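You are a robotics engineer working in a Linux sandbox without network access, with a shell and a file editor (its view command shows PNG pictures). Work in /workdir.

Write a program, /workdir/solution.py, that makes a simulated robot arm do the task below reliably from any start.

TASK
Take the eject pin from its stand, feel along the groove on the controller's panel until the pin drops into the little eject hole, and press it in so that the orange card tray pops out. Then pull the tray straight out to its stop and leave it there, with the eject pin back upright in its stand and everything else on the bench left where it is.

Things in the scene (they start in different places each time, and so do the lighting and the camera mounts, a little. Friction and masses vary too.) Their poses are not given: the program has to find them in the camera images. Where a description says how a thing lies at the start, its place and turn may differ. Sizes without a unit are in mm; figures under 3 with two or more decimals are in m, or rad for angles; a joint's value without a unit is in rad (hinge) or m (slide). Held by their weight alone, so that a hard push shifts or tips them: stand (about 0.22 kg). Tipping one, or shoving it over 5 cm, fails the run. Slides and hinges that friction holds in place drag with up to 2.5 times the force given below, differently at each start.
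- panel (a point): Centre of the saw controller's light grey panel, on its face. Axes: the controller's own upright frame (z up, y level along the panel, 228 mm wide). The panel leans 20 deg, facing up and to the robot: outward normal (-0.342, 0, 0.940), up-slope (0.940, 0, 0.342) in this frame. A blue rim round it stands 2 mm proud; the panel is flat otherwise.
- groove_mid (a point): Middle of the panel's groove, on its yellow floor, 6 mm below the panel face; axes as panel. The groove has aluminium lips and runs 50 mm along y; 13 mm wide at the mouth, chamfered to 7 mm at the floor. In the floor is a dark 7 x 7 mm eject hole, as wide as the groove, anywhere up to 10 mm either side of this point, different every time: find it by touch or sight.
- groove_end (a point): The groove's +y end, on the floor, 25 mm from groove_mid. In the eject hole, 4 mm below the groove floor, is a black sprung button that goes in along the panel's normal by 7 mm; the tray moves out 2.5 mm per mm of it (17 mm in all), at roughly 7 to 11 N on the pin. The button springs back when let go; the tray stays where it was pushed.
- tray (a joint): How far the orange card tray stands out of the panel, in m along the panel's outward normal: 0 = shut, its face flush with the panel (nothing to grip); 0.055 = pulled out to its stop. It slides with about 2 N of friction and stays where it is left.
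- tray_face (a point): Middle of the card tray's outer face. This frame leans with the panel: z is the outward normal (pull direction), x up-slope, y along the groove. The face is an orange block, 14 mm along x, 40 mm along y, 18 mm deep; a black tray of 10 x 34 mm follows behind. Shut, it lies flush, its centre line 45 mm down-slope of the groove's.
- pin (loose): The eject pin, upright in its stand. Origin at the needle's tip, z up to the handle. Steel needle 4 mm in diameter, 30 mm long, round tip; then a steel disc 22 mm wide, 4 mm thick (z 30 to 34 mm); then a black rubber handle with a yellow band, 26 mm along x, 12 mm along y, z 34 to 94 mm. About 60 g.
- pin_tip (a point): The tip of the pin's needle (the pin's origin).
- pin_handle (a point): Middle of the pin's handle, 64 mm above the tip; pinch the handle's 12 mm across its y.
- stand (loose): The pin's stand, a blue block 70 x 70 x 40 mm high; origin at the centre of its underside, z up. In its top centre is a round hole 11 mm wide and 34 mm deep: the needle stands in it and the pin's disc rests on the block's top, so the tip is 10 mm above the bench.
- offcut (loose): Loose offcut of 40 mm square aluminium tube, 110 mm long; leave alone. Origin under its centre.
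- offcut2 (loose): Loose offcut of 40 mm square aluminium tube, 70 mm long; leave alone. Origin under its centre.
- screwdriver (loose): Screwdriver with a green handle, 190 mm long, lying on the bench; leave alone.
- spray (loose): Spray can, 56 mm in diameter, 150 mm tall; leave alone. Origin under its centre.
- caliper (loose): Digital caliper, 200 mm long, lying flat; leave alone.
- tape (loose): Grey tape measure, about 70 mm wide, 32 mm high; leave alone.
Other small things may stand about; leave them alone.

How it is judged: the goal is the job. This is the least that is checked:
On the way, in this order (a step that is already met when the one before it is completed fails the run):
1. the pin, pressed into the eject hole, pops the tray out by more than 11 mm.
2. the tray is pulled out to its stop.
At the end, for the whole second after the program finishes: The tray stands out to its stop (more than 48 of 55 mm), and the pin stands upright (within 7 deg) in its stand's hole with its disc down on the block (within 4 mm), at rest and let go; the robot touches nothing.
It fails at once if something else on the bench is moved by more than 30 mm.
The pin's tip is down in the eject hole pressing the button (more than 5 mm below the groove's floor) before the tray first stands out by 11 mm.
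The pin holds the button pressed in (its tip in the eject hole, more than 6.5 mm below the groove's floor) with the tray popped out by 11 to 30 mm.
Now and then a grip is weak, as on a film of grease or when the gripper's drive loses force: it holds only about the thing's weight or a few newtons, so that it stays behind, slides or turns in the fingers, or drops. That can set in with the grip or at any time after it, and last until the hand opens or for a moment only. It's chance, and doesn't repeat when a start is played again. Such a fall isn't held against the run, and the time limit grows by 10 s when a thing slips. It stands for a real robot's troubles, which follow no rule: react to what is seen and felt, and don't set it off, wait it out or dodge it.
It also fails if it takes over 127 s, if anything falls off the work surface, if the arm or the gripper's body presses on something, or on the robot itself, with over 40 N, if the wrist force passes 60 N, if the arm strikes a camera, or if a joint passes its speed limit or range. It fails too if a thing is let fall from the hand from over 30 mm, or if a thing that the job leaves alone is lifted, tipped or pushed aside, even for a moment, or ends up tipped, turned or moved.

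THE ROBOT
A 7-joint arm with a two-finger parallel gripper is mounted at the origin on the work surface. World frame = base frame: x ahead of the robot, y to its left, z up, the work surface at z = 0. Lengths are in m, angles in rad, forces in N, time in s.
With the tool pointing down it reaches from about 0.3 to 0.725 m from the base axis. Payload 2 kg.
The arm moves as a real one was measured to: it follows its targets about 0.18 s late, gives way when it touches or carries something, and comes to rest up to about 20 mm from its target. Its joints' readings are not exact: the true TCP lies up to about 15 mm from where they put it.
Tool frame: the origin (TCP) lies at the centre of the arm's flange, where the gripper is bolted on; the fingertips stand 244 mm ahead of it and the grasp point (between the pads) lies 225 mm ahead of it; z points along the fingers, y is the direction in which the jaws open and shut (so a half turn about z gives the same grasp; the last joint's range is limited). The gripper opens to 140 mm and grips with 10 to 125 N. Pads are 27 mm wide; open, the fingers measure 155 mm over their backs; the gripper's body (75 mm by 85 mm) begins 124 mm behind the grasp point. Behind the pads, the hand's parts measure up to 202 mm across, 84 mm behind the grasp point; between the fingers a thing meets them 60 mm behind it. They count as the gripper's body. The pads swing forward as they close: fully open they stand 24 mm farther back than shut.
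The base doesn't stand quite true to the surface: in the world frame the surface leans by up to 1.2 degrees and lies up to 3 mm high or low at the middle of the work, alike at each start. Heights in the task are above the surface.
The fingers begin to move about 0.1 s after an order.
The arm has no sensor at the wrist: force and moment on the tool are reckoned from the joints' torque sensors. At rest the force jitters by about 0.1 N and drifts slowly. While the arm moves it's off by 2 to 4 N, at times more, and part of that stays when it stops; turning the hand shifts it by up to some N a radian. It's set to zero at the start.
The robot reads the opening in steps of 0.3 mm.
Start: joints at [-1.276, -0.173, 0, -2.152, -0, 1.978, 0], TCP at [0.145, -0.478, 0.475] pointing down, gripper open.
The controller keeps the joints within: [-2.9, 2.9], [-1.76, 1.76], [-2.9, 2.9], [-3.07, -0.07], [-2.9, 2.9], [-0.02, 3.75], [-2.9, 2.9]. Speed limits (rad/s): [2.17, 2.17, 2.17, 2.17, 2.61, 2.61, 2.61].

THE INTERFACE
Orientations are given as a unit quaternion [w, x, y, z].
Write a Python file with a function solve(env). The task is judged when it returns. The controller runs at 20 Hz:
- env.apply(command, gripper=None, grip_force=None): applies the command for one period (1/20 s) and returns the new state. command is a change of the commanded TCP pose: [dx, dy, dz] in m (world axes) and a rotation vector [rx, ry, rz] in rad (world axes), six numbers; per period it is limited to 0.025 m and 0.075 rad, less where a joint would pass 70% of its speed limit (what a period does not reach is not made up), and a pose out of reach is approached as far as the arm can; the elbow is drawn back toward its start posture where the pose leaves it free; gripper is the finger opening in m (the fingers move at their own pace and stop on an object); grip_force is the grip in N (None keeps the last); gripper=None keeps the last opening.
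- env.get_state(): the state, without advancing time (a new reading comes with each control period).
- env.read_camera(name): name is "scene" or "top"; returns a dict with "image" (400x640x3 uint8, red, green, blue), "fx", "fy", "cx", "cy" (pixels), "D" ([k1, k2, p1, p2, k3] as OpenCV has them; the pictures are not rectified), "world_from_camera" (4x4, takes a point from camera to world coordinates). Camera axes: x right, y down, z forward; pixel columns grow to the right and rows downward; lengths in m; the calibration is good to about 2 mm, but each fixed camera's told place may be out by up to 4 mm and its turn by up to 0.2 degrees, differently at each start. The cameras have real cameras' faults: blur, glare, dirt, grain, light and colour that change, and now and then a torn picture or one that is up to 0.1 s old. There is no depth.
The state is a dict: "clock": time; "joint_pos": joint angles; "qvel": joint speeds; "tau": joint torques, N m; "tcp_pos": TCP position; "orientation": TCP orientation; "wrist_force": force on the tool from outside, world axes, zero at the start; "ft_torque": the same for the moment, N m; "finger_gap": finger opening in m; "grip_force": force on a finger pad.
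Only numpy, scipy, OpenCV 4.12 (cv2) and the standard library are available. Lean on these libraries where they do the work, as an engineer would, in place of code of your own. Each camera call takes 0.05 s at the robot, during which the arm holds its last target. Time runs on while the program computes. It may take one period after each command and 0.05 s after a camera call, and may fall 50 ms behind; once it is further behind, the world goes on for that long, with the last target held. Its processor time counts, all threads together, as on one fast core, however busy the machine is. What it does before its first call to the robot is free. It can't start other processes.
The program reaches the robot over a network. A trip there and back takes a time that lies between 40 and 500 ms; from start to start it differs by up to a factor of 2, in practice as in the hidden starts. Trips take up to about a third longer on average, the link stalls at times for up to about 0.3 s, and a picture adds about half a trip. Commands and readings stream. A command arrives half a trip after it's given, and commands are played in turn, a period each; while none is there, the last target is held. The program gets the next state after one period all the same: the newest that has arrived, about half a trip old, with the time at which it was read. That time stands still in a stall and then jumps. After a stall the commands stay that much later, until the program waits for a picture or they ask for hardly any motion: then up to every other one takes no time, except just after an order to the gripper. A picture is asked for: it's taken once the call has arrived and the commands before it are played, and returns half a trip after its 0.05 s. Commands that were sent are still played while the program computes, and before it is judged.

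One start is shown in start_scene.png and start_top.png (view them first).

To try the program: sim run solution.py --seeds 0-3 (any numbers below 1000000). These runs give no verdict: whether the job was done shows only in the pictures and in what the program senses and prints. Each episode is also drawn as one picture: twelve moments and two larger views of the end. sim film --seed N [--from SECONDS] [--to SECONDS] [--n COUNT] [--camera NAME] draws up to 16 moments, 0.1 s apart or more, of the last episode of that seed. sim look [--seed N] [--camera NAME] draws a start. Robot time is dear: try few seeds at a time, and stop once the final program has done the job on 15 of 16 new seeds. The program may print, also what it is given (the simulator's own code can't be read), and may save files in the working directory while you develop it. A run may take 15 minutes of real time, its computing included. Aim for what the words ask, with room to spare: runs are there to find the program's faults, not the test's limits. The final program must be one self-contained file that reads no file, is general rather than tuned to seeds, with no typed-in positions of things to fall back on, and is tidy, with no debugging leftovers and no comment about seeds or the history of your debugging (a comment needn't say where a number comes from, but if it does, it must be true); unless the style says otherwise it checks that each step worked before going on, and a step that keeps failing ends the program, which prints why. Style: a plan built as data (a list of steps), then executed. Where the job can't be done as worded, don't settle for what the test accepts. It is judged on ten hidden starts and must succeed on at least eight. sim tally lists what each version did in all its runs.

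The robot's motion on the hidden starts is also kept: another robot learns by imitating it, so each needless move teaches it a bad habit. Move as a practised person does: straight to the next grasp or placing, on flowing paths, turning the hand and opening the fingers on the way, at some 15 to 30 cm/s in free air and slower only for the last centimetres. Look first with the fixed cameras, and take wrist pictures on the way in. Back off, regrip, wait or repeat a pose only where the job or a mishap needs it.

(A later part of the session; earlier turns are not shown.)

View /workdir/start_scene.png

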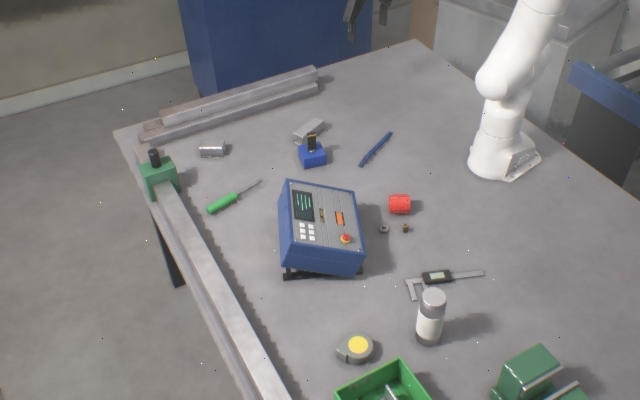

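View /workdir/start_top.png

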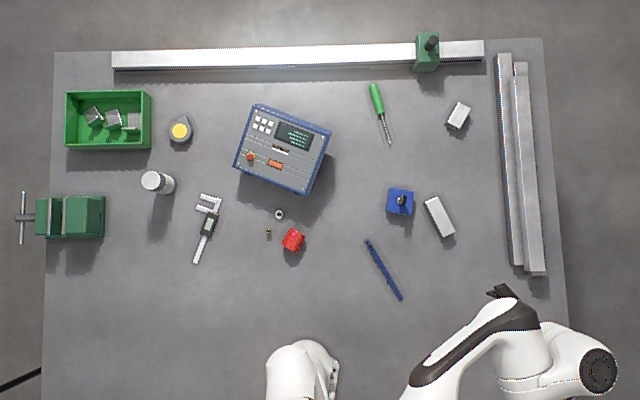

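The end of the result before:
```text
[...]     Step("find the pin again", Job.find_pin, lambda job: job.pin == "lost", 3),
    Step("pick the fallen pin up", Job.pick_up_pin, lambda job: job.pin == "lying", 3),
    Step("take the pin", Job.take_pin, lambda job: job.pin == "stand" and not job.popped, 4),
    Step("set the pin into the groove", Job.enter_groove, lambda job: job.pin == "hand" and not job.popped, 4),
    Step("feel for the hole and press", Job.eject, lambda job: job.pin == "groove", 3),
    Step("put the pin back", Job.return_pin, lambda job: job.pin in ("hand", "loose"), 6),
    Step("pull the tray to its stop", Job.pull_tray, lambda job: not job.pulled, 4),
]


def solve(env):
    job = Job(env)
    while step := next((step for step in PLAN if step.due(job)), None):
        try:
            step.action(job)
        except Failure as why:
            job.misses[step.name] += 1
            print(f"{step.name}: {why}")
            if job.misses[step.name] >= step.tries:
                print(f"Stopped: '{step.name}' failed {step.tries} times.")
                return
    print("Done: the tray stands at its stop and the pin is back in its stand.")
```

```bash
cd /workdir && wc -l vis.py arm.py task.py solution.py && cat build.py && cat vis.py
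```

```bash
cd /workdir && cat arm.py
```

```bash
cd /workdir && cat task.py
```

```text
   472 vis.py
   227 arm.py
   405 task.py
  1078 solution.py
  2182 total
import sys
src=open('vis.py').read()+'\n\n'+'\n\n'.join(open(f).read().split('#BEGIN\n')[1] for f in('arm.py','task.py'))
src=src.replace('from scipy.optimize','from scipy.interpolate import BSpline\nfrom scipy.optimize',1)
import re
open('solution.py','w').write(re.sub(r'\n{4,}','\n\n\n',re.sub(r'(?m)^.*TRACE.*\n','',src)))
open('dev.py','w').write(src+open('harness.py').read())
from collections import Counter, namedtuple
from itertools import product

import cv2
import numpy as np
from scipy.optimize import least_squares
from scipy.spatial.transform import Rotation
from scipy.special import expit

MM = 1e-3
X, Y, Z = np.eye(3)
LEAN = np.radians(20)
FLOOR, TRAY_STOP = -6 * MM, 55 * MM


class Failure(Exception):
    """A step did not work; the message says why."""


def unit(v):
    return v / np.linalg.norm(v)


def turn(axes, angles):
    return Rotation.from_euler(axes, angles).as_matrix()


def box(x, y, z):
    """Corners of a box whose extents are given in mm."""
    return np.array([[a, b, c] for a in x for b in y for c in z]) * MM


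def cylinder(x, y, radius, z):
    """Corners of an upright cylinder given in mm."""
    angles = np.arange(12) * np.pi / 6
    return np.array([[x + radius * np.cos(a), y + radius * np.sin(a), c] for a in angles for c in z]) * MM


def placed(parts, origin, axes):
    return [(paint, origin + corners @ axes.T) for paint, corners in parts]


# Models are lists of (paint, corners of a convex part), the foremost part first.
PANEL = [("red", cylinder(-50, 71.5, 10, (8, 15))), ("collar", cylinder(-50, 71.5, 14, (0, 6))),
         ("orange", box((-52, -38), (-20, 20), (0,))), ("slot", box((-54, -36), (-21, 21), (0,))),
         ("display", box((22.5, 75.5), (-76, 30), (1,))),
         *[("key", box((u - 7, u + 7), (v - 7, v + 7), (0, 3))) for u in (35, 57) for v in (50, 69, 88)],
         ("groove", box((-6, 6), (-25, 25), (-2,))), ("face", box((-90, 80), (-105, 105), (1,)))]
RIM = [("rim", box((-99, 89), (-114, 114), (2,)))]
PANEL_OUTLINE = box((-98, 88), (-111, 111), (2,))
CONTROLLER = box((-103, 93), (-116, 116), (-90, 4))
STAND = [("top", box((-35, 35), (-35, 35), (0,))), ("side", box((-35, 35), (-35, 35), (-40, 0)))]
PIN = [("handle", box((-13, 13), (-6, 6), (92, 94))), ("band", box((-13, 13), (-6, 6), (85, 94))),
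       ("handle", box((-13, 13), (-6, 6), (34, 94))), ("disc", cylinder(0, 0, 11, (30, 34)))]
HELD_PIN = [("black", box((-13, 13), (-6, 6), (34, 94))), ("disc", cylinder(0, 0, 11, (30, 34))),
            ("needle", cylinder(0, 0, 2, (0.5, 30)))]
COLOURS = {"red": (200, 60, 50), "collar": (200, 170, 80), "orange": (230, 130, 80), "slot": (90, 80, 75),
           "display": (60, 85, 80), "key": (230, 230, 230), "groove": (140, 130, 80), "face": (145, 145, 145),
           "rim": (70, 95, 160), "top": (65, 90, 185), "side": (65, 90, 185), "disc": (120, 120, 130),
           "handle": (50, 50, 50), "band": (50, 50, 50)}
STAND_HOLE = [("hole", cylinder(0, 0, 5.5, (0,)))]


def tray_face(inner, outer):
    """The orange block between two heights over the panel."""
    return box((-52, -38), (-20, 20), (inner / MM, outer / MM))


def finger_model(gap, side):
    """One finger, about the point where the fingertips meet; z runs along the fingers."""
    half = gap / MM / 2
    tip = np.sqrt(100 ** 2 - (half - 5) ** 2) - 100
    pad = box((-13.5, 13.5), (side * half, side * (half + 7.5)), (tip - 66, tip))
    link = np.vstack([box((-13.5, 13.5), (side * (half + 2), side * (half + 20)), (tip - 68,)),
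                      box((-18, 18), (side * 10, side * 62), (-150,))])
    return [("black", pad), ("black", link)]


def corners_of(parts):
    return np.vstack([corners for _, corners in parts])


def opponent_mix(brightness):
    """From red, green and blue to a weighted brightness and two colour differences."""
    return np.array([[0.58 * brightness] * 3, [0.71, 0, -0.71], [-0.41, 0.82, -0.41]]).T


class View:
    """One picture with its calibration."""

    def __init__(self, shot):
        self.rgb = cv2.GaussianBlur(shot["image"].astype(np.float32), (0, 0), 0.7)
        self.matrix = np.array([[shot["fx"], 0, shot["cx"]], [0, shot["fy"], shot["cy"]], [0, 0, 1]])
        self.lens = np.asarray(shot["D"], float)
        pose = np.asarray(shot["world_from_camera"], float)
        self.axes, self.eye = pose[:3, :3], pose[:3, 3]

    def project(self, points):
        local = (np.reshape(points, (-1, 3)) - self.eye) @ self.axes
        return cv2.projectPoints(local, np.zeros(3), np.zeros(3), self.matrix, self.lens)[0][:, 0]

    def on_level(self, pixels, height):
        """Where the rays through the pixels meet a level plane."""
        flat = cv2.undistortPoints(np.reshape(pixels, (-1, 1, 2)).astype(float), self.matrix, self.lens)[:, 0]
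        rays = np.c_[flat, np.ones(len(flat))] @ self.axes.T
        return self.eye + rays * ((height - self.eye[2]) / rays[:, 2:])

    def across(self, point):
        """Two unit vectors (rows) square to the line of sight to a point."""
        sight = unit(point - self.eye)
        right = unit(np.cross(self.axes[:, 1], sight))
        return np.array([right, np.cross(sight, right)])

    def region(self, corners, margin=0, hidden=()):
        """Mask of a convex body's outline, grown by a margin in pixels, less the bodies that hide it."""
        mask = np.zeros(self.rgb.shape[:2], np.uint8)
        hull = cv2.convexHull(np.round(self.project(corners)).astype(np.int32))
        cv2.fillConvexPoly(mask, hull, 1)
        if margin:
            cv2.polylines(mask, [hull], True, 1, 2 * margin)
        for body in hidden:
            mask[self.region(body, 1)] = 0
        return mask > 0


class Patch:
    """Part of a picture, to be explained by a model whose paints are left free."""

    def __init__(self, view, mask, backdrop=None, brightness=1.0, picture=None):
        rows, cols = np.nonzero(mask)
        if len(rows) < 30:
            raise Failure("what is looked for is out of the camera's sight")
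        self.view = view
        self.pixels = np.array([cols, rows, np.ones(len(rows))], np.float32)
        self.mix = opponent_mix(brightness)
        self.seen = (view.rgb if picture is None else picture)[mask].astype(float)
        spots = self.pixels[:2].T
        u, v = ((spots - spots.mean(0)) / 30).T
        self.haze = np.c_[u, v, u * u, u * v, v * v]
        if backdrop is None:
            self.ground = np.ones((len(spots), 1))
        else:
            # The ground is an earlier picture under new light, with soft shadows cast on it.
            earlier = backdrop[mask] / 100
            knots = np.unique(np.round(spots / 9), axis=0) * 9
            shadows = np.exp(-((spots[:, None] - knots) ** 2).sum(2) / 70)
            self.ground = np.c_[np.ones(len(spots)), earlier, earlier.mean(1, keepdims=True) * shadows]

    def draw(self, parts, softness):
        """Each paint's share of each pixel, with soft edges, and the share left bare."""
        flat = self.view.project(corners_of(parts)).astype(np.float32)
        bare, shares, start = np.ones(len(self.seen), np.float32), {}, 0
        for paint, corners in parts:
            hull = cv2.convexHull(flat[start:start + len(corners)])[:, 0]
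            start += len(corners)
            edges = np.roll(hull, -1, 0) - hull
            inward = edges[:, ::-1] * np.float32([-1, 1]) / (np.hypot(*edges.T)[:, None] + 1e-9)
            depth = (np.c_[inward, -(inward * hull).sum(1)] @ self.pixels).min(0)
            share = np.maximum(bare - expit(-depth / softness), 0)
            shares[paint] = shares.get(paint, 0) + share
            bare = bare - share
        return shares, bare

    def misfit(self, parts, softness=0.55):
        """Draw the parts, solve for the paints, and return what is left unexplained."""
        shares, bare = self.draw(parts, softness)
        design = np.column_stack([*shares.values(), bare[:, None] * self.ground, self.haze])
        colours = np.linalg.solve(design.T @ design + 1e-3 * np.eye(design.shape[1]), design.T @ self.seen)
        self.paints = dict(zip(shares, colours))
        self.left = self.seen - design @ colours
        return (self.left @ self.mix).ravel()

    def cost(self, parts, softness=0.55):
        return np.mean(np.hypot(self.misfit(parts, softness), 8.0))

    def contrast(self, colours):
        smooth = np.c_[np.ones(len(colours)), self.haze]
        return ((colours - smooth @ np.linalg.lstsq(smooth, colours, rcond=None)[0]) @ self.mix).ravel()

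    def explains(self, parts):
        """The share of the patch's contrast that the parts account for."""
        return 1 - np.sum(self.misfit(parts) ** 2) / np.sum(self.contrast(self.seen) ** 2)

    def likeness(self, parts, softness=0.55):
        """Correlation of the patch with the parts in their usual colours."""
        shares, bare = self.draw(parts, softness)
        expected = sum(np.outer(share, COLOURS[paint]) for paint, share in shares.items()) / (1.001 - bare[:, None])
        return unit(self.contrast(expected)) @ unit(self.contrast(self.seen))

    def best(self, model, candidates, softness=0.8):
        return min(candidates, key=lambda x: self.cost(model(x), softness))

    def fit(self, model, start, steps):
        """Refine the model's parameters; steps are changes that move it by about a pixel."""
        start, steps = np.asarray(start, float), np.asarray(steps, float)
        residual = lambda u: np.r_[self.misfit(model(start + (u - 10) * steps)), 2 * (u - 10)]
        found = least_squares(residual, np.full(len(start), 10.0), diff_step=0.005, loss="soft_l1",
                              f_scale=10, ftol=1e-4, xtol=1e-3, max_nfev=12)
        result = start + (found.x - 10) * steps
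        self.explained = self.explains(model(result))
        return result


def spot(top, height, parts, yaws, hidden=()):
    """Rough place and yaw of a model on a level, by matching its colour contrasts in a plan view."""
    cell = 4 * MM

    def contrasts(rgb):
        opponent = rgb @ opponent_mix(0.25).astype(np.float32)
        return opponent - cv2.GaussianBlur(opponent, (0, 0), 6)

    xs, ys = np.arange(0.15, 0.95, cell), np.arange(-0.6, 0.6, cell)
    rows, columns = np.meshgrid(xs, ys, indexing="ij")
    local = (np.dstack([rows, columns, np.full_like(rows, height)]) - top.eye) @ top.axes
    ideal = (local[..., :2] / local[..., 2:] * np.diag(top.matrix)[:2] + top.matrix[:2, 2]).astype(np.float32)
    plan = contrasts(cv2.remap(cv2.undistort(top.rgb, top.matrix, top.lens), ideal, None, cv2.INTER_LINEAR))
    for body in hidden:
        outline = (top.on_level(top.project(body), height)[:, 1::-1] - [ys[0], xs[0]]) / cell
        cv2.fillConvexPoly(plan, cv2.convexHull(outline.astype(np.int32)), (0, 0, 0))
    half = int(np.linalg.norm(corners_of(parts)[:, :2], axis=1).max() / cell) + 3
    found = []
    for yaw in yaws:
        drawing = np.full((2 * half + 1, 2 * half + 1, 3), 140, np.uint8)
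        for paint, corners in reversed(placed(parts, 0, turn("z", yaw))):
            outline = cv2.convexHull(((corners[:, 1::-1] / cell + half) * 16).astype(np.int32))
            cv2.fillConvexPoly(drawing, outline, COLOURS[paint], cv2.LINE_AA, 4)
        template = contrasts(cv2.GaussianBlur(drawing.astype(np.float32), (0, 0), 0.7))
        power = cv2.boxFilter((plan ** 2).sum(2), -1, drawing.shape[:2])[half:-half, half:-half]
        match = cv2.matchTemplate(plan, template, cv2.TM_CCORR) / np.sqrt(power + 20) / np.linalg.norm(template)
        _, score, _, (column, row) = cv2.minMaxLoc(match / len(drawing))
        found.append((score, xs[row + half], ys[column + half], yaw))
    score, x, y, yaw = max(found)
    TRACE('spot', score)
    return np.array([x, y, height]), yaw


def along_sight(view, point, height):
    """The point at another height that looks the same."""
    return view.eye + (point - view.eye) * (height - view.eye[2]) / (point[2] - view.eye[2])


def triangulate(scene, in_scene, top, in_top):
    """The point on the scene camera's line of sight that comes nearest to the top camera's."""
    rays = np.c_[in_scene - scene.eye, top.eye - in_top]
    return scene.eye + rays[:, 0] * np.linalg.lstsq(rays, top.eye - scene.eye, rcond=None)[0][0]


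def grid(*ranges):
    return np.stack(np.meshgrid(*ranges), -1).reshape(-1, len(ranges))


def panel_axes(yaw):
    return turn("ZY", [yaw, -LEAN])


def find_panel(scene, top):
    """Middle of the groove's mouth, the panel's axes, and the hole's place along the groove."""
    def patch(view, point):
        return Patch(view, view.region(point + PANEL_OUTLINE @ panel_axes(yaw).T), brightness=0.5)

    def from_above(point):
        plan = patch(top, point)
        model = lambda x: placed(PANEL, point + [x[0], x[1], 0], panel_axes(x[2]))
        x = plan.fit(model, plan.best(model, grid(steps, steps, [yaw])), [3 * MM, 3 * MM, 0.03])
        return point + [x[0], x[1], 0], x[2], plan.explained

    def from_the_side(point):
        return patch(scene, point).likeness(placed(PANEL + RIM, point, panel_axes(yaw)), 1.0)

    steps = np.array([-6, 0, 6]) * MM
    in_top, yaw = spot(top, 0.13, placed(PANEL + RIM, 0, panel_axes(0)), np.radians(np.arange(-42, 43, 6)))
    in_top, yaw, _ = from_above(in_top)
    origin = max((along_sight(top, in_top, height) for height in np.arange(0.06, 0.22, 0.008)), key=from_the_side)
    across = scene.across(origin)
    for _ in range(2):
        side = patch(scene, origin)
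        model = lambda x: placed(PANEL, origin + x @ across, panel_axes(yaw))
        shift = side.fit(model, side.best(model, grid(steps, steps)), [3 * MM] * 2)
        origin = triangulate(scene, origin + shift @ across, top, in_top)
    in_top, yaw, explained = from_above(along_sight(top, in_top, origin[2]))
    TRACE('panel', origin*1e3, yaw*57.3, explained, side.explained, from_the_side(origin), (in_top-origin)*1e3, side)
    if min(explained, side.explained, from_the_side(origin)) < 0.3 or np.linalg.norm(in_top - origin) > 20 * MM:
        raise Failure("the two pictures do not show the panel clearly")
    axes = panel_axes(yaw)
    places = np.arange(-10, 10.1, 0.5) * MM
    floor = top.project(in_top - 6 * MM * axes[:, 2] + np.outer(places, axes[:, 1]))
    shade = cv2.remap(top.rgb, floor[None].astype(np.float32), None, cv2.INTER_CUBIC)[0].sum(1)
    return origin, axes, places[np.argmin(shade)]


def stand_model(centre, yaw, pin_yaw=None):
    """The stand about the centre of its top, with the pin in it if that has a yaw."""
    inside = placed(STAND_HOLE, centre, np.eye(3)) if pin_yaw is None else placed(PIN, centre - 30 * MM * Z, turn("z", pin_yaw))
    return inside + placed(STAND, centre, turn("z", yaw))


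def stand_patch(view, centre, yaw, hidden):
    return Patch(view, view.region(corners_of(stand_model(centre, yaw, yaw)), 4, hidden), brightness=0.5)


def find_stand(scene, top, controller):
    """Centre of the stand's top for the scene and the top camera, the stand's yaw, and the pin's."""
    rough, yaw = spot(top, 0.04, stand_model(np.zeros(3), 0, 0), np.radians(np.arange(-40, 46, 15)), [controller])
    plan = stand_patch(top, rough, yaw, [controller])
    x = plan.fit(lambda x: stand_model(rough + [x[0], x[1], 0], x[2], x[2]), [0, 0, yaw], [3 * MM, 3 * MM, 0.08])
    in_top, yaw = rough + [x[0], x[1], 0], x[2]
    across, steps = scene.across(in_top), np.arange(-15, 16, 5) * MM
    model = lambda x: stand_model(in_top + x @ across, yaw, yaw)
    shift = stand_patch(scene, in_top, yaw, [controller]).best(model, grid(steps, steps))
    side = stand_patch(scene, in_top + shift @ across, yaw, [controller])
    in_scene = in_top + side.fit(model, shift, [3 * MM] * 2) @ across
    TRACE('stand', in_scene*1e3, yaw*57.3, plan.explained, side.explained, (in_top-in_scene)*1e3, side)
    if min(plan.explained, side.explained) < 0.35:
        raise Failure("the two pictures do not show the stand clearly")
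    pin_yaw = min(yaw + np.radians([0, 30, -30, 60, -60, 90]),
                  key=lambda a: plan.cost(stand_model(in_top, yaw, a)) + side.cost(stand_model(in_scene, yaw, a)))
    return triangulate(scene, in_scene, top, in_top), in_top, yaw, pin_yaw


def find_stand_again(view, centre, yaw, pin_yaw, hidden):
    """Centre of the top and yaw of a stand that may have been nudged along the bench."""
    patch = stand_patch(view, centre, yaw, hidden)
    x = patch.fit(lambda x: stand_model(centre + [x[0], x[1], 0], x[2], pin_yaw), [0, 0, yaw], [3 * MM, 3 * MM, 0.08])
    TRACE('stand again', x*[1e3,1e3,57], patch.explained, patch)
    if patch.explained > 0.6 and np.hypot(x[0], x[1]) > 4 * MM:
        return centre + [x[0], x[1], 0], x[2]
    return centre, yaw


def darkening(view, backdrop):
    """Brightness over that of an earlier picture, with changes of the lighting taken out."""
    ratio = np.log((view.rgb.sum(2) + 30) / (backdrop.sum(2) + 30))
    lighting = cv2.medianBlur(cv2.resize(ratio, None, fx=0.1, fy=0.1, interpolation=cv2.INTER_AREA), 5)
    return np.exp(ratio - cv2.resize(lighting, ratio.shape[::-1]))


def pin_in_stand(view, backdrop, centre, hidden):
    """Whether the black handle rises over the stand's hole, darker than its flanks; None if the place is hidden."""
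    shade, contrasts = darkening(view, backdrop), []
    for height in (30, 46):
        handle = centre + box((-9, 9), (-9, 9), (height, height + 6))
        flanks = [view.region(handle + side * view.across(centre)[0], 0, hidden) for side in (-0.03, 0, 0.03)]
        if min(flank.sum() for flank in flanks) < 0.6 * view.region(handle).sum():
            return None
        contrasts.append(np.percentile(shade[flanks[1]], 25) / np.median(shade[flanks[0] | flanks[2]]))
    TRACE('shade', np.array(contrasts))
    return bool(max(contrasts) < 0.83)


def find_fallen_pin(scene, top, backdrop, searched, support):
    """Middle of the lying pin's handle and the pin's axes. support(pixel) gives the point and axes under it."""
    dark = ((darkening(top, backdrop) < 0.7) & searched).astype(np.uint8)
    _, _, stats, centres = cv2.connectedComponentsWithStats(cv2.morphologyEx(dark, cv2.MORPH_OPEN, np.ones((3, 3))))
    blobs = [(area, pixel) for area, pixel in zip(stats[1:, cv2.CC_STAT_AREA], centres[1:]) if 45 < area < 600]
    if not blobs:
        raise Failure("the pin is nowhere to be seen")
    place, level = support(max(blobs, key=lambda blob: blob[0])[1])
    patch = Patch(top, top.region(place + cylinder(0, 0, 70, (0,))), backdrop)

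    def pose(x):
        """On its broad side the pin rests on the disc's rim, on edge it rests on the handle."""
        along, across, heading, on_edge = x
        axes = level @ turn("ZYZ", [heading, np.radians(90 if on_edge else 94.6), 0 if on_edge else np.pi / 2])
        return place + level @ turn("z", heading) @ [along, across, (13 if on_edge else 8.5) * MM], axes

    def model(x):
        middle, axes = pose(x)
        return placed([("band", box((-13, 13), (-6, 6), (86, 90))), *HELD_PIN], middle - 64 * MM * axes[:, 2], axes)

    def band_yellow(x):
        middle, axes = pose(x)
        end = middle + box((-13, 13), (-6, 6), (18, 30)) @ axes.T
        yellows = [view.rgb[view.region(end, 1)] @ [0.5, 0.5, -1] for view in (scene, top)]
        return sum(max(np.percentile(yellow, 88), 0) for yellow in yellows if len(yellow))

    heading, on_edge = patch.best(model, grid([4 * MM], [0], np.radians(np.arange(0, 360, 12)), [0, 1]))[2:]
    TRACE('ends', [band_yellow([4 * MM, 0, heading + half, on_edge]) for half in (0, np.pi)])
    heading = max(heading, heading + np.pi, key=lambda heading: band_yellow([4 * MM, 0, heading, on_edge]))
    x = patch.fit(lambda x: model([*x, on_edge]), [4 * MM, 0, heading], [3 * MM, 3 * MM, 0.1])
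    TRACE('fallen', pose([*x, on_edge])[0]*1e3, x*[1e3,1e3,57.3], on_edge, patch.explained, patch)
    if patch.explained < 0.6:
        raise Failure("what lies on the bench does not look like the pin")
    return pose([*x, on_edge])


def hand_model(view, point, axes, gap, held=()):
    near = np.sign((view.eye - point) @ axes[:, 1])
    return placed([*finger_model(gap, near), *held, *finger_model(gap, -near)], point, axes)


def slipped(grip, slip):
    """The pin's pose in the hand after it slid across and along the pads and turned between them."""
    pivot, swing = -19 * MM * Z, turn("y", slip[2])
    return pivot + swing @ (grip[0] - pivot) + [slip[0], 0, slip[1]], swing @ grip[1]


def pads(gap):
    half = gap / MM / 2 + 8
    return box((-14, 14), (-half, half), (-45, 0))


def find_hand(view, backdrop, point, axes, gap, hidden):
    """How far from a point the empty fingers are seen."""
    patch = Patch(view, view.region(point + pads(gap) @ axes.T, 9, hidden), backdrop)
    across = view.across(point)
    model = lambda x: hand_model(view, point + x @ across, axes, gap)
    steps = np.arange(-21, 22, 7) * MM
    shift = patch.fit(model, patch.best(model, grid(steps, steps)), [3 * MM] * 2)
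    TRACE('hand', shift*1e3, patch.explained, patch)
    if patch.explained < 0.6:
        raise Failure("the picture does not show the fingers clearly")
    return shift @ across


def find_held_pin(view, backdrop, point, axes, gap, grip, doubtful):
    """How far from a point the fingers are seen, and the pose of the pin between them.

    A pin that slid down looks much like a hand that stands lower, so the hand is
    let shift only sideways in the picture unless the pin is found where it was.
    """
    swept = [slipped(grip, [0, down, angle])[0] for down in (0, 25 * MM) for angle in (-0.6, 0, 0.6)]
    patch = Patch(view, view.region(point + np.vstack([pads(gap), swept]) @ axes.T, 6), backdrop)
    across = view.across(point)

    def model(shift, slip):
        return hand_model(view, point + shift @ across, axes, gap, placed(HELD_PIN, *slipped(grip, slip)))

    kept = lambda x: model(x, np.zeros(3))
    moved = lambda x: model(np.array([x[0], 0]), x[1:])
    sideways = patch.best(kept, grid(np.arange(-9, 10, 3) * MM, [0]))[0]
    starts = [np.array([sideways, 0, 0, 0]),
              patch.best(moved, grid([sideways], [0], np.arange(-8, 41, 6) * MM, np.radians(np.arange(-48, 49, 8))))]
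    found = min((patch.fit(moved, start, [3 * MM] * 3 + [0.05]) for start in starts), key=lambda x: patch.cost(moved(x)))
    shift = patch.fit(kept, [sideways, 0], [3 * MM] * 2)
    stray = np.linalg.norm(slipped(grip, found[1:])[0] - grip[0])
    gain = 1 - patch.cost(moved(found)) / patch.cost(kept(np.array([shift[0], 0])))
    TRACE('held', shift*1e3, found*[1e3,1e3,1e3,57], (slipped(grip, found[1:])[0] - grip[0])*1e3, gain*100, patch.explained, patch)
    if patch.explained < 0.6:
        raise Failure("the picture does not show the fingers clearly")
    if doubtful or (stray > 6 * MM and gain > 0.02):
        return found[0] * across[0], slipped(grip, found[1:])
    return np.clip(shift, [-12 * MM, -2 * MM], [12 * MM, 2 * MM]) @ across, grip


def without_pin(view, centre):
    """The picture with the pin in its stand painted out."""
    mask = view.region(centre + cylinder(0, 0, 14, (0, 64)), 2).astype(np.uint8)
    return cv2.inpaint(view.rgb.round().astype(np.uint8), mask, 3, cv2.INPAINT_NS).astype(np.float32)


def redness(rgb):
    return (rgb[..., 0] - rgb[..., 1]) / (rgb[..., 0] + 20)


def find_tray(view, backdrop, origin, axes, hidden):
    """How far the tray stands out, from where its colour shows. The backdrop has it shut."""
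    shut = origin + tray_face(0, 0) @ axes.T
    mask = view.region(origin + tray_face(0, TRAY_STOP) @ axes.T, 4, hidden)
    grey, orange = np.median(redness(backdrop[mask])), np.percentile(redness(backdrop[view.region(shut)]), 75)
    scaled = lambda rgb: (redness(rgb) - grey) / (orange - grey)
    other_reds = (scaled(backdrop) > 0.4) & ~view.region(shut, 3)
    mask &= cv2.dilate(other_reds.astype(np.uint8), np.ones((3, 3))) == 0
    patch = Patch(view, mask, picture=np.dstack([100 * np.clip(scaled(view.rgb), 0.15, 0.85)] * 3))
    model = lambda out: [("orange", origin + tray_face(max(out - 18 * MM, 0), out) @ axes.T)]
    out = patch.best(model, np.arange(0, 62) * MM, 0.55)
    TRACE('tray', out*1e3, patch.explains(model(out))*100, patch)
    if patch.explains(model(out)) < 0.35:
        raise Failure("the picture does not show the tray")
    return out


def TRACE(*a): pass
```

```text
import numpy as np
from scipy.interpolate import BSpline
from scipy.spatial.transform import Rotation
from vis import *
#BEGIN
# ------------------------------------------------------------------------------------- the arm

PERIOD = 0.05
FINGERTIPS = 244 * MM
LINKS = [(0, 0.333, 0), (0, 0, -1), (0, 0.316, 1), (0.0825, 0, 1), (-0.0825, 0.384, -1), (0, 0, 1), (0.088, 0.107, 1)]
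# The arm's springs, joint friction and sag, fitted to logged free motion.
JOINT_STIFFNESS, HAND_STIFFNESS = np.diag([40.0, 30, 50, 25, 35, 25, 10]), np.diag([400.0] * 3 + [15.0] * 3)
JOINT_DAMPING, HAND_DAMPING = np.diag([4.4, 5.9, 4.9, 4.5, 2.8, 2, 1]), np.diag([36.0] * 3 + [2.0] * 3)
FRICTION = np.array([0.7, 1.22, 0.73, 1.12, 0.86, 0.6, 0.5])
SAG = np.array([0, -1.17, 0, 0.91, 0, 0, 0])
ELBOW_PULL = 0.036
JOINT_RANGE = np.array([[-2.9, -1.76, -2.9, -3.07, -2.9, -0.02, -2.9], [2.9, 1.76, 2.9, -0.6, 2.9, 3.75, 2.9]])
TRIM_ERROR = np.array([3 * MM] * 3 + [0.01] * 3)
TRAVEL_SPEED, CREEP = 0.3, 0.02


def jacobian(joints):
    frame, axes, origins = np.eye(4), [], []
    for (a, d, twist), angle in zip(LINKS, joints):
        c, s, flat = np.cos(angle), np.sin(angle), 1 - abs(twist)
        frame = frame @ [[c, -s, 0, a], [s * flat, c * flat, -twist, -twist * d],
                         [s * twist, c * twist, flat, flat * d], [0, 0, 0, 1]]
        axes.append(frame[:3, 2])
        origins.append(frame[:3, 3])
    return np.vstack([np.cross(axes, frame[:3, 3] - np.array(origins)).T, np.transpose(axes)])


def flange_change(new, old):
    """Shift and rotation vector of the flange between two (fingertip point, axes) poses."""
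    shift = new[0] - old[0] - (new[1] - old[1])[:, 2] * FINGERTIPS
    return np.r_[shift, Rotation.from_matrix(new[1] @ old[1].T).as_rotvec()]


def joint_change(joints, motion):
    """What the controller makes of one period's flange motion."""
    jac = jacobian(joints)
    inverse = np.linalg.pinv(jac)
    elbow = -ELBOW_PULL * joints[2] * (np.eye(7) - inverse @ jac)[2]
    return np.linalg.pinv(jacobian(joints + (inverse @ motion + elbow) / 2)) @ motion + elbow


def rehearse(joints, start, poses):
    """The joints after a run of poses, and how near any of them came to its limit."""
    margin = np.inf
    for pose in poses:
        joints, start = joints + joint_change(joints, flange_change(pose, start)), pose
        margin = min(margin, np.min(joints - JOINT_RANGE[0]), np.min(JOINT_RANGE[1] - joints))
        if margin < 0:
            break
    return joints, margin


def ease(u):
    return u ** 3 * (10 - 15 * u + 6 * u * u)


def path(start, via, axes=None, turning=(0, 1)):
    """Poses along a smooth curve that is drawn toward the via points and ends on the last."""
    corners = np.array([start[0], *via])
    degree = min(2, len(corners) - 1)
    knots = np.r_[[0] * degree, np.linspace(0, 1, len(corners) - degree + 1), [1] * degree]
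    curve = BSpline(knots, corners, degree)(np.linspace(0, 1, 200))
    along = np.r_[0, np.cumsum(np.linalg.norm(np.diff(curve, axis=0), axis=1))] + np.arange(200) * 1e-9
    first = start[1]
    swing = Rotation.from_matrix((first if axes is None else axes) @ first.T).as_rotvec()
    duration = max(1.7 * along[-1] / TRAVEL_SPEED, 3.2 * np.sqrt(along[-1]), 0.45,
                   1.9 * np.linalg.norm(swing) / (turning[1] - turning[0]))
    count = int(np.ceil(duration / PERIOD))
    for u in np.arange(1, count + 1) / count:
        point = [np.interp(ease(u) * along[-1], along, column) for column in curve.T]
        share = ease(np.clip((u - turning[0]) / (turning[1] - turning[0]), 0, 1))
        yield np.array(point), Rotation.from_rotvec(swing * share).as_matrix() @ first


def approach(brisk, total, fastest):
    """Distance gone after each period: briskly over a first stretch, then at a creep."""
    gone = speed = 0.0
    while gone < total:
        speed = min(speed + 0.3 * PERIOD, fastest, np.sqrt(CREEP ** 2 + 0.3 * max(brisk - gone, 0)))
        gone += speed * PERIOD
        yield gone


class Arm:
    """Leads the point between the fingertips along paths, making up for joint friction, sag and lag."""

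    def __init__(self, env):
        self.env = env
        self.trail = []
        self.read(env.get_state())
        self.aim = self.sent = (self.point, self.axes)
        self.aims = [self.aim] * 30
        self.joints = np.array(self.state["joint_pos"])
        self.lag = 9.0
        self.lead, self.trim = np.zeros(6), np.zeros(6)
        self.order = {}

    def read(self, state):
        self.state = state
        self.axes = Rotation.from_quat(np.roll(state["orientation"], -1)).as_matrix()
        self.point = state["tcp_pos"] + self.axes[:, 2] * FINGERTIPS
        self.force = np.asarray(state["wrist_force"])
        self.gap = state["finger_gap"]
        self.trail = self.trail[-40:] + [(state["clock"], self.point)]

    def pace(self, direction, span=0.15):
        """Measured speed along a direction over about the last span seconds."""
        now, point = self.trail[-1]
        then, earlier = next((past for past in reversed(self.trail) if past[0] <= now - span), self.trail[0])
        return (point - earlier) @ direction / max(now - then, PERIOD)

    @property
    def due(self):
        """The aim that the newest reading should have reached."""
        return self.aims[-1 - int(round(self.lag))]

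    def fingers(self, gap, force=None):
        self.order = {"gripper": gap, "grip_force": force}

    def step(self, point, axes=None, push=None, lock=False):
        """One period. With a push (N) the hand gives way to what it touches; lock lets friction hold it still."""
        aim = (np.array(point), self.aim[1] if axes is None else axes)
        change = joint_change(self.joints, flange_change(aim, self.aim))
        jac = jacobian(self.joints)
        inverse = np.linalg.pinv(jac)
        self.joints += change
        rates = change / PERIOD
        torque = SAG + 0.7 * (JOINT_DAMPING + jac.T @ HAND_DAMPING @ jac) @ rates
        if push is None:
            error = self.slow_error()
            self.trim += 0.7 * PERIOD * np.clip(error, -TRIM_ERROR, TRIM_ERROR) * (not lock)
        else:
            error = np.r_[unit(push) * 3 * MM, 0, 0, 0]
            torque += jac.T @ np.r_[push, np.cross(aim[1][:, 2] * FINGERTIPS, push)]
        if not lock:
            torque += 0.9 * FRICTION * np.clip(rates / 0.01 + inverse @ error / 0.003, -1, 1)
        stiffness = JOINT_STIFFNESS + jac.T @ HAND_STIFFNESS @ jac
        self.lead += 0.7 * (jac @ np.linalg.solve(stiffness, torque) - self.lead)
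        extra = self.lead + self.trim
        target_axes = Rotation.from_rotvec(extra[3:]).as_matrix() @ aim[1]
        target = (aim[0] + extra[:3] + (target_axes - aim[1])[:, 2] * FINGERTIPS, target_axes)
        self.send(flange_change(target, self.sent), inverse)
        self.aim, self.aims = aim, self.aims[1:] + [aim]

    def slow_error(self):
        """The tracking error, faded out at speed, where the readings serve to measure the lag instead."""
        recent = np.array([past[0] for past in self.aims])
        nearest = int(np.argmin(np.linalg.norm(recent - self.point, axis=1)))
        if 4 < nearest < len(recent) - 2 and np.linalg.norm(recent[nearest + 1] - recent[nearest]) > 0.1 * PERIOD:
            self.lag += 0.15 * (len(recent) - 1 - nearest - self.lag)
        span = int(self.lag) + 2
        speed = np.linalg.norm(recent[-1] - recent[-1 - span]) / (span * PERIOD)
        return flange_change(self.due, (self.point, self.axes)) / (1 + (speed / 0.03) ** 2)

    def send(self, command, inverse):
        """Send no more than the controller passes on, so that its target stays known."""
        command = command / max(1, np.linalg.norm(command[:3]) / 0.024, np.linalg.norm(command[3:]) / 0.072,
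                                np.abs(inverse @ command).max() / 0.065)
        axes = Rotation.from_rotvec(command[3:]).as_matrix() @ self.sent[1]
        self.sent = (self.sent[0] + command[:3] + (axes - self.sent[1])[:, 2] * FINGERTIPS, axes)
        order, self.order = self.order, {}
        self.read(self.env.apply(command, **order))

    def glide(self, via, axes=None, turning=(0, 1), unless=lambda: False):
        """Follow a path; brakes as soon as the condition holds, and gives way at a collision."""
        for count, pose in enumerate(path(self.aim, via, axes, turning)):
            if count > self.lag + 4 and np.linalg.norm(self.force) > 25:
                self.glide_back()
                raise Failure("the hand ran into something")
            if unless():
                stride = self.aims[-1][0] - self.aims[-2][0]
                for share in np.linspace(0.85, 0, 6):
                    self.step(self.aim[0] + share * stride)
                return
            self.step(*pose)

    def glide_back(self):
        """Retrace the last second of the path."""
        for pose in self.aims[:-21:-1]:
            self.step(*pose)

    def touch(self, goal, axes, direction, doubt, fastest=0.15):
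        """Line up with the goal, close in, and creep through the doubtful stretch until something stops the hand."""
        start, first = self.aim
        distance = (goal - start) @ direction
        aside = goal - start - distance * direction
        swing = Rotation.from_matrix(axes @ first.T).as_rotvec()
        if np.linalg.norm(aside) > 0.4 * distance or np.linalg.norm(swing) > 0.1:
            self.glide([start + aside], axes)
            return self.touch(goal, axes, direction, doubt, fastest)
        resistance, stopped = [-self.force @ direction], 0
        for gone in approach(distance - doubt, distance + doubt + 35 * MM, fastest):
            share = ease(min(gone / min(0.6 * distance, 35 * MM), 1))
            self.step(start + gone * direction + share * aside, Rotation.from_rotvec(share * swing).as_matrix() @ first)
            resistance.append(-self.force @ direction)
            if np.linalg.norm(np.cross(self.due[0] - self.point, direction)) > 14 * MM:
                raise Failure("the hand was pushed off its line")
            # A stall of the link stops the arm too, but without a force and not for long.
            held_up = (self.due[0] - self.point) @ direction > 2 * MM and self.pace(direction) < 0.2 * CREEP
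            stopped = stopped + 1 if held_up else 0
            if stopped >= 14 or (stopped >= 2 and min(resistance[-2:]) > np.median(resistance) + 3):
                self.rest(self.aim[0] + (self.point - self.aim[0]) @ direction * direction)
                return self.point
        raise Failure("the hand met nothing where it should have")

    def rest(self, point):
        """Take a place where the hand stands as its aim."""
        self.joints += np.linalg.pinv(jacobian(self.joints))[:, :3] @ (point - self.aim[0])
        self.aim = (np.array(point), self.aim[1])
        self.aims = [self.aim] * len(self.aims)

    def hold(self, seconds, until=lambda: False, **manner):
        for _ in range(int(round(seconds / PERIOD))):
            if until():
                return
            self.step(self.aim[0], **manner)

    def picture(self, camera):
        shot = self.env.read_camera(camera)
        self.read(self.env.get_state())
        self.rest(self.aim[0])
        return View(shot)
```

```text
from vis import *
from arm import *
#BEGIN
# ------------------------------------------------------------------------------------- the job

DOWN = turn("x", np.pi)
PIN_OPENING, PIN_GRIP = 46 * MM, 60.0
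TRAY_OPENING, TRAY_GRIP = 64 * MM, 40.0
HAND_BULK = np.vstack([box((-13, 13), (-35, 35), (-5, -40)), box((-20, 20), (-78, 78), (-110, -150)),
                       box((-50, 50), (-50, 50), (-190, -250)), box((-75, 75), (-75, 75), (-320,))])
SLIDE = 0.012
PRESSED = -18 * MM
FULL_POP = 17.5 * MM


class Job:
    """What is known of the bench, and the actions that the plan is made of.

    Places are as the scene camera sees them. The hand is seen in the same pictures, and an
    offset for each work place takes the arm's readings to where the hand really is.
    """

    def __init__(self, env):
        self.arm = Arm(env)
        self.pin = "unseen"         # stand, hand, groove, loose (badly held), lost, lying
        self.grip = None            # the pin's origin and axes in the hand
        self.tray = 0.0
        self.popped = self.pulled = False
        self.lookout = self.arm.aim
        self.offset = {"stand": np.zeros(3)}
        self.misses = Counter()

    # Looking

    def survey(self):
        top, scene = self.arm.picture("top"), self.arm.picture("scene")
        self.groove, self.panel, self.hole = find_panel(scene, top)
        self.normal = self.panel[:, 2]
        self.controller = self.groove + CONTROLLER @ self.panel.T
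        self.stand, from_above, self.stand_yaw, self.pin_yaw = find_stand(scene, top, self.controller)
        self.top_error = (along_sight(top, from_above, self.stand[2]) - self.stand)
        self.backdrop = {"scene": without_pin(scene, self.stand), "top": without_pin(top, from_above)}
        self.eye = scene.eye
        self.pin = "stand"

    def still_picture(self):
        self.arm.hold(0.25, lock=True)
        view = self.arm.picture("scene")
        self.check_held()
        return view

    def hand_parts(self, view):
        arm = self.arm
        return [corners for _, corners in hand_model(view, arm.point + self.offset["stand"], arm.axes, arm.gap)]

    def sees_pin_in_stand(self, view):
        hidden = [*self.hand_parts(view), self.groove + tray_face(0, self.tray) @ self.panel.T]
        return pin_in_stand(view, self.backdrop["scene"], self.stand, hidden)

    def look_at_held_pin(self, view):
        """Update the pin's pose in the hand; returns the offset of the arm's readings here."""
        arm, offset = self.arm, self.offset["stand"]
        shift, self.grip = find_held_pin(view, self.backdrop["scene"], arm.point + offset, arm.axes, arm.gap,
                                         self.grip, doubtful=self.pin == "loose")
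        return offset + shift

    def look_at_tray(self):
        for last_chance in (False, True):
            view = self.arm.picture("scene")
            try:
                self.tray = find_tray(view, self.backdrop["scene"], self.groove, self.panel, self.hand_parts(view))
                return view
            except Failure:
                if last_chance:
                    raise

    def look_at_stand(self, view, pin_yaw):
        """After a mishap the stand may have been nudged."""
        if self.misses:
            hidden = [self.controller, *self.hand_parts(view)]
            self.stand, self.stand_yaw = find_stand_again(view, self.stand, self.stand_yaw, pin_yaw, hidden)

    def dropped(self):
        return self.grip is not None and self.arm.gap < 6 * MM

    def check_held(self):
        if self.dropped():
            self.pin, self.grip = "lost", None
            raise Failure("the pin slipped out of the fingers")

    def tip(self):
        """The pin's tip in the panel's frame, from the groove's mouth."""
        arm = self.arm
        return (arm.point + self.offset["panel"] + arm.axes @ self.grip[0] - self.groove) @ self.panel

    # Moving

    def route(self, start, goal, axes, arrive, hanging=0.0):
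        """Back out along the fingers, pass over the controller, and come in from a direction."""
        point, back = start[0], -start[1][:, 2]
        if np.linalg.norm(np.cross(goal - point, arrive)) < 0.03 and np.trace(axes.T @ start[1]) > 2.8:
            return [point + arrive * max((goal - point) @ arrive, 0), goal], axes, (0.3, 1)
        cruise = self.groove[2] + 0.075 + hanging
        coming_in = [goal + arrive * max(cruise - goal[2], 0.04), goal]
        if point[2] > cruise:
            return coming_in, axes, (0, 0.9)
        return [point + back * max(cruise - point[2], 0.09), *coming_in], axes, (0.3, 0.9)

    def travel(self, goal, axes, arrive):
        hanging = 0.0 if self.grip is None else np.linalg.norm(self.grip[0])
        self.arm.glide(*self.route(self.arm.aim, goal, axes, arrive, hanging), unless=self.dropped)
        self.check_held()

    def pin_pose(self, tip, pin_axes, offset):
        """The hand's pose that puts the pin's tip on a point."""
        axes = pin_axes @ self.grip[1].T
        return tip - axes @ self.grip[0] - offset, axes

    def close_on(self, width, force):
        """Close the fingers, anew if the grip reads weak; True if they hold something of about this width."""
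        arm = self.arm
        for last_chance in (False, True):
            arm.fingers(0, force)
            arm.hold(1.5, until=lambda: arm.gap < width + 1 * MM)
            arm.hold(0.4, until=lambda: arm.state["grip_force"] > force / 2)
            TRACE('closed', arm.gap*1e3, arm.state["grip_force"])
            holding = width - 6 * MM < arm.gap < width + 3 * MM
            if last_chance or not holding or arm.state["grip_force"] > force / 2:
                return holding
            arm.fingers(width + 20 * MM)
            arm.hold(1.5, until=lambda: arm.gap > width + 10 * MM)

    # The pin

    def take_pin(self):
        arm = self.arm
        self.pin_yaw = (self.pin_yaw + np.pi / 2) % np.pi - np.pi / 2
        axes = turn("z", self.pin_yaw) @ DOWN
        arm.fingers(PIN_OPENING, PIN_GRIP)
        self.travel(self.stand + 0.115 * Z - self.offset["stand"], axes, Z)
        view = self.still_picture()
        if self.misses and self.sees_pin_in_stand(view) is False:
            self.pin = "lost"
            raise Failure("the pin is not in its stand")
        self.look_at_stand(view, self.pin_yaw)
        offset = self.offset["stand"]
        offset += find_hand(view, self.backdrop["scene"], arm.point + offset, arm.axes, arm.gap,
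                            [self.stand + cylinder(0, 0, 14, (0, 64))])
        # The picture leaves the hand's distance from the camera open; a touch of the stand's top settles it.
        above = (arm.touch(self.stand - offset, axes, -Z, 9 * MM) + offset - self.stand)[2]
        TRACE('touch', (arm.point + offset - self.stand)*1e3)
        sight = self.stand - self.eye
        if above > 22 * MM:
            offset += sight / sight[2] * 7 * MM * (-1) ** self.misses["take the pin"] * (1 + self.misses["take the pin"])
            raise Failure("a finger landed on the pin")
        offset -= sight / sight[2] * above
        arm.glide([self.stand + 9 * MM * Z - offset])
        if not self.close_on(12 * MM, PIN_GRIP):
            arm.fingers(PIN_OPENING)
            arm.hold(0.25)
            self.pin = "lost"
            raise Failure("the fingers did not close flat on the pin's handle")
        tip = arm.axes.T @ (self.stand - 30 * MM * Z - arm.point - offset)
        TRACE('grip', tip*1e3, offset*1e3)
        self.pin, self.grip = "hand", (tip * [1, 0, 1], DOWN)

    def enter_groove(self):
        """Set the tip down in the groove a little short of the hole; after a miss, feel in from the side."""
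        arm, normal = self.arm, self.normal
        self.heading = 1 if self.hole > 0 else -1
        feel_in = self.misses["feel for the hole and press"] > 0
        spot = self.groove + self.panel @ [11 * MM * feel_in, self.hole - 10 * MM * self.heading, 0]
        self.travel(*self.pin_pose(spot + 0.025 * normal, self.panel, self.offset["stand"]), normal)
        offset = self.offset["panel"] = self.look_at_held_pin(self.still_picture())
        if self.grip[0][2] > 62 * MM or self.grip[1][2, 2] > -np.cos(np.radians(15)):
            self.pin = "loose"
            raise Failure("the pin has shifted in the fingers")
        arm.touch(*self.pin_pose(spot + (0 if feel_in else FLOOR) * normal, self.panel, offset), -normal, 9 * MM)
        self.check_held()
        TRACE('land', self.tip()*1e3)
        if feel_in:
            self.slide(-self.panel[:, 0], 24 * MM)
        self.pin = "groove"

    def slide(self, direction, distance):
        """Draw the tip along under light pressure. Tells of a "drop", a "catch", or None."""
        arm, push = self.arm, -3.5 * self.normal
        start, first, gone, felt = arm.aim[0], arm.point, 0.0, None
        level = self.tip()[2]
        while not felt and (arm.point - start) @ direction < distance:
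            gone += SLIDE * PERIOD
            arm.step(start + gone * direction - 1.5 * MM * self.normal, push=push)
            self.check_held()
            if (arm.point - first) @ direction < 2 * MM:
                level = self.tip()[2]
            if self.tip()[2] < level - 2.5 * MM and arm.pace(-self.normal, 0.08) < SLIDE:
                felt = "drop"
            elif (arm.due[0] - arm.point) @ direction > 17 * MM:
                felt = "catch"
        TRACE(felt, self.tip()*1e3, level*1e3)
        arm.rest(arm.point)
        return felt

    def press(self):
        """Press along the panel's normal, harder if the tray comes only part way; True once it stands out."""
        arm, start, force = self.arm, self.arm.aim[0], 4.0
        for most in (22, 29):
            before = self.tray
            for force in np.linspace(force, most, 10):
                arm.step(start - 7 * MM * min(force / 22, 1) * self.normal, push=-force * self.normal)
            arm.hold(0.35, push=-most * self.normal)
            self.look_at_tray()
            TRACE('press', self.tip()*1e3, arm.force@self.panel)
            went_in = (start - arm.point) @ self.normal > 7 * MM
            self.popped = self.tray >= (10 if went_in else 15) * MM
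            if self.popped or self.tray < max(before, 4 * MM) + 3 * MM:
                break
        if self.popped and not self.dropped():
            # The tip at the bottom of the hole tells just where the hand is on the panel.
            error = self.tip() - [0, self.hole, PRESSED]
            self.offset["panel"] = self.offset["panel"] - self.panel @ np.clip(error, -8 * MM, 8 * MM)
        arm.rest(arm.point)
        for force in np.linspace(force, 2, 5)[1:]:
            arm.step(arm.aim[0], push=-force * self.normal)
        self.check_held()
        return self.popped

    def eject(self):
        """Feel toward where the hole was seen, then back; press wherever the tip drops or catches."""
        self.pin = "hand"
        for heading in (self.heading, -self.heading):
            felt = "drop"
            while felt == "drop":
                felt = self.slide(heading * self.panel[:, 1], 15 * MM - heading * self.tip()[1])
                if felt and self.press():
                    return
        if self.misses["feel for the hole and press"] or abs(self.tip()[2] - FLOOR) > 9 * MM:
            self.pin = "loose"
        raise Failure("the pin found no hole that pops the tray")

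    def return_pin(self):
        arm = self.arm
        upright = turn("z", self.pin_yaw)
        self.travel(*self.pin_pose(self.stand + 0.04 * Z, upright, self.offset["stand"]), Z)
        view = self.still_picture()
        offset = self.look_at_held_pin(view)
        self.look_at_stand(view, None)
        # After two misses, try around; first along the camera's line of sight, where the picture says least.
        away = unit((self.stand - self.eye) * [1, 1, 0])
        misses = self.misses["put the pin back"]
        aside = turn("z", np.pi / 2 * [0, 0, 0, 2, 1, 3][misses]) @ away * (5 * MM if misses > 1 else 0)
        goal, axes = self.pin_pose(self.stand + aside - 30 * MM * Z, upright, offset)
        short = (arm.touch(goal, axes, -Z, 6 * MM, fastest=0.07) - goal)[2]
        TRACE('seat', (arm.point-goal)*1e3)
        self.check_held()
        if short > 15 * MM:
            # The tip on the stand's top tells the distance from the camera anew.
            self.pin = "loose"
            sight = self.stand - self.eye
            self.offset["stand"] -= sight / sight[2] * np.clip(short - 30 * MM, -8 * MM, 8 * MM)
            raise Failure("the needle missed the stand's hole")
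        arm.hold(0.15)
        arm.fingers(arm.gap + 35 * MM)
        arm.hold(0.2)
        self.pin, self.grip = "stand", None

    # A pin that got away

    def find_pin(self):
        arm = self.arm
        if np.linalg.norm((arm.aim[0] - self.stand)[:2]) < 0.15:
            clear = self.stand[2] + 0.125 - self.offset["stand"][2] - arm.aim[0][2]
            if clear > 0:
                arm.glide([arm.aim[0] - arm.aim[1][:, 2] * clear])
            if self.sees_pin_in_stand(self.still_picture()):
                self.pin = "stand"
                return
        self.travel(*self.lookout, Z)
        scene = self.still_picture()
        if self.sees_pin_in_stand(scene):
            self.pin = "stand"
            return
        top = arm.picture("top")

        def support(pixel):
            ray = top.on_level(pixel, 0)[0] - top.eye
            spot = top.eye + ray * ((self.groove - top.eye) @ self.normal) / (ray @ self.normal)
            if self.clearance(spot[None] - 5 * MM * self.normal) < 0:
                return spot, self.panel
            return top.on_level(pixel, self.stand[2] - 40 * MM)[0], np.eye(3)

        around = np.vstack([self.stand + cylinder(0, 0, 250, (0,)), self.groove * [1, 1, 0] + cylinder(0, 0, 420, (0,))])
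        searched = top.region(around, 0, [self.groove + tray_face(0, self.tray) @ self.panel.T])
        middle, axes = find_fallen_pin(scene, top, self.backdrop["top"], searched, support)
        self.fallen = (middle - self.top_error, axes)
        self.pin = "lying"

    def clearance(self, points):
        """About how far the nearest of some points stays out of the controller."""
        local = (points - self.groove) @ self.panel
        return np.max([abs(local[:, 0] + 5 * MM) - 96 * MM, abs(local[:, 1]) - 116 * MM, local[:, 2]], 0).min()

    def rehearse_visit(self, joints, start, goal, axes, arrive, hanging=0.0):
        """Joints and their margin for a trip to a place and two seconds there; no margin if the hand has no room."""
        hand = goal + HAND_BULK @ axes.T
        on_stand = (np.linalg.norm((hand - self.stand)[:, :2], axis=1) < 45 * MM) & (hand[:, 2] < self.stand[2])
        if self.clearance(hand) < 0 or on_stand.any():
            return joints, -1.0
        hover = (goal + 0.06 * arrive, axes)
        poses = [*path(start, *self.route(start, *hover, arrive, hanging)), *path(hover, [goal]), *[(goal, axes)] * 20]
        return rehearse(joints, start, poses)

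    def plan_pickup(self):
        """A slanted grip on the lying pin with which the arm can also stand it upright in the stand."""
        arm, (middle, pin) = self.arm, self.fallen
        broad = abs(pin[2, 1]) > abs(pin[2, 0])
        jaws, up = (pin[:, 0], pin[:, 1]) if broad else (pin[:, 1], pin[:, 0])
        up = up * np.sign(up[2])
        for slant, side in product(np.radians([50, 35, 20]), (jaws, -jaws)):
            ahead = -np.cos(slant) * up - np.sin(slant) * pin[:, 2]
            axes = np.column_stack([np.cross(side, ahead), side, ahead])
            joints, margin = self.rehearse_visit(arm.joints, arm.aim, middle, axes, up)
            if margin < 0.15:
                continue
            held = axes.T @ pin
            for bearing in np.radians([15, -15, 40, -45, 100, 125]):
                yaw = bearing - np.arctan2(held[2, 1], held[2, 0])
                upright = (self.stand + 0.035 * Z, turn("z", yaw) @ held.T)
                if self.rehearse_visit(joints, (middle, axes), *upright, Z, 0.065)[1] > 0.15:
                    return axes, up, (26 if broad else 12) * MM, yaw
        raise Failure("the pin lies where the hand cannot take it")

    def pick_up_pin(self):
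        arm, (middle, pin) = self.arm, self.fallen
        self.pin = "lost"
        axes, up, width, self.pin_yaw = self.plan_pickup()
        goal = middle - self.offset["stand"]
        arm.fingers(width + 30 * MM, PIN_GRIP)
        self.travel(goal + 0.06 * up, axes, up)
        arm.glide([arm.touch(goal, axes, -up, 9 * MM) + 2 * MM * up])
        TRACE('pickup', (arm.point-goal)*1e3)
        if not self.close_on(width, PIN_GRIP):
            arm.fingers(width + 30 * MM)
            raise Failure("the fingers did not close on the lying pin")
        lying = 2 * MM + 13.5 * MM * abs(axes[:, 0] @ up) - (8.5 if width > 20 * MM else 13) * MM
        self.pin, self.grip = "loose", (axes.T @ (-64 * MM * pin[:, 2] - lying * up), axes.T @ pin)

    # The tray

    def pull_tray(self):
        arm, normal = self.arm, self.normal
        out = min(self.tray - 1 * MM, TRAY_STOP) if self.misses["pull the tray to its stop"] else FULL_POP
        goal = self.groove + self.panel @ [-45 * MM, 0, max(out - 13 * MM, 3 * MM)] - self.offset["panel"]
        arm.fingers(TRAY_OPENING, TRAY_GRIP)
        self.travel(goal, self.panel @ DOWN, normal)
        at_stop = False
        if self.close_on(40 * MM, TRAY_GRIP):
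            TRACE('tray grip', (arm.point-goal)@self.panel*1e3)
            arm.rest(arm.point)
            start = arm.point
            for gone in approach(TRAY_STOP - out - 14 * MM, TRAY_STOP - out + 9 * MM, 0.07):
                arm.step(start + gone * normal, push=4 * normal)
            arm.hold(arm.lag * PERIOD, push=4 * normal)
            at_stop = arm.gap > 30 * MM and (arm.aim[0] - arm.point) @ normal > 4 * MM
            TRACE('pulled', (arm.point-goal)@self.panel*1e3, arm.gap*1e3, arm.force@self.panel, at_stop)
            arm.rest(arm.point)
        arm.fingers(TRAY_OPENING)
        arm.hold(0.2, push=2 * normal)
        arm.glide([goal + (TRAY_STOP - out + 0.06) * normal])
        view = self.look_at_tray()
        self.popped = self.tray > 9 * MM
        self.pulled = self.tray > (40 if at_stop else 54) * MM
        if self.sees_pin_in_stand(view) is False:
            self.pin = "lost"
        if not self.pulled:
            raise Failure("the tray stands out by only %.0f mm" % (self.tray / MM))


Step = namedtuple("Step", "name action due tries")

# The first step that is due is the next one done, so a mishap leads back to the step that mends it.
PLAN = [
    Step("find the panel and the stand", Job.survey, lambda job: job.pin == "unseen", 4),
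    Step("find the pin again", Job.find_pin, lambda job: job.pin == "lost", 3),
    Step("pick the fallen pin up", Job.pick_up_pin, lambda job: job.pin == "lying", 3),
    Step("take the pin", Job.take_pin, lambda job: job.pin == "stand" and not job.popped, 4),
    Step("set the pin into the groove", Job.enter_groove, lambda job: job.pin == "hand" and not job.popped, 4),
    Step("feel for the hole and press", Job.eject, lambda job: job.pin == "groove", 3),
    Step("put the pin back", Job.return_pin, lambda job: job.pin in ("hand", "loose"), 6),
    Step("pull the tray to its stop", Job.pull_tray, lambda job: not job.pulled, 4),
]


def solve(env):
    job = Job(env)
    while step := next((step for step in PLAN if step.due(job)), None):
        try:
            step.action(job)
        except Failure as why:
            job.misses[step.name] += 1
            print(f"{step.name}: {why}")
            if job.misses[step.name] >= step.tries:
                print(f"Stopped: '{step.name}' failed {step.tries} times.")
                return
    print("Done: the tray stands at its stop and the pin is back in its stand.")
```

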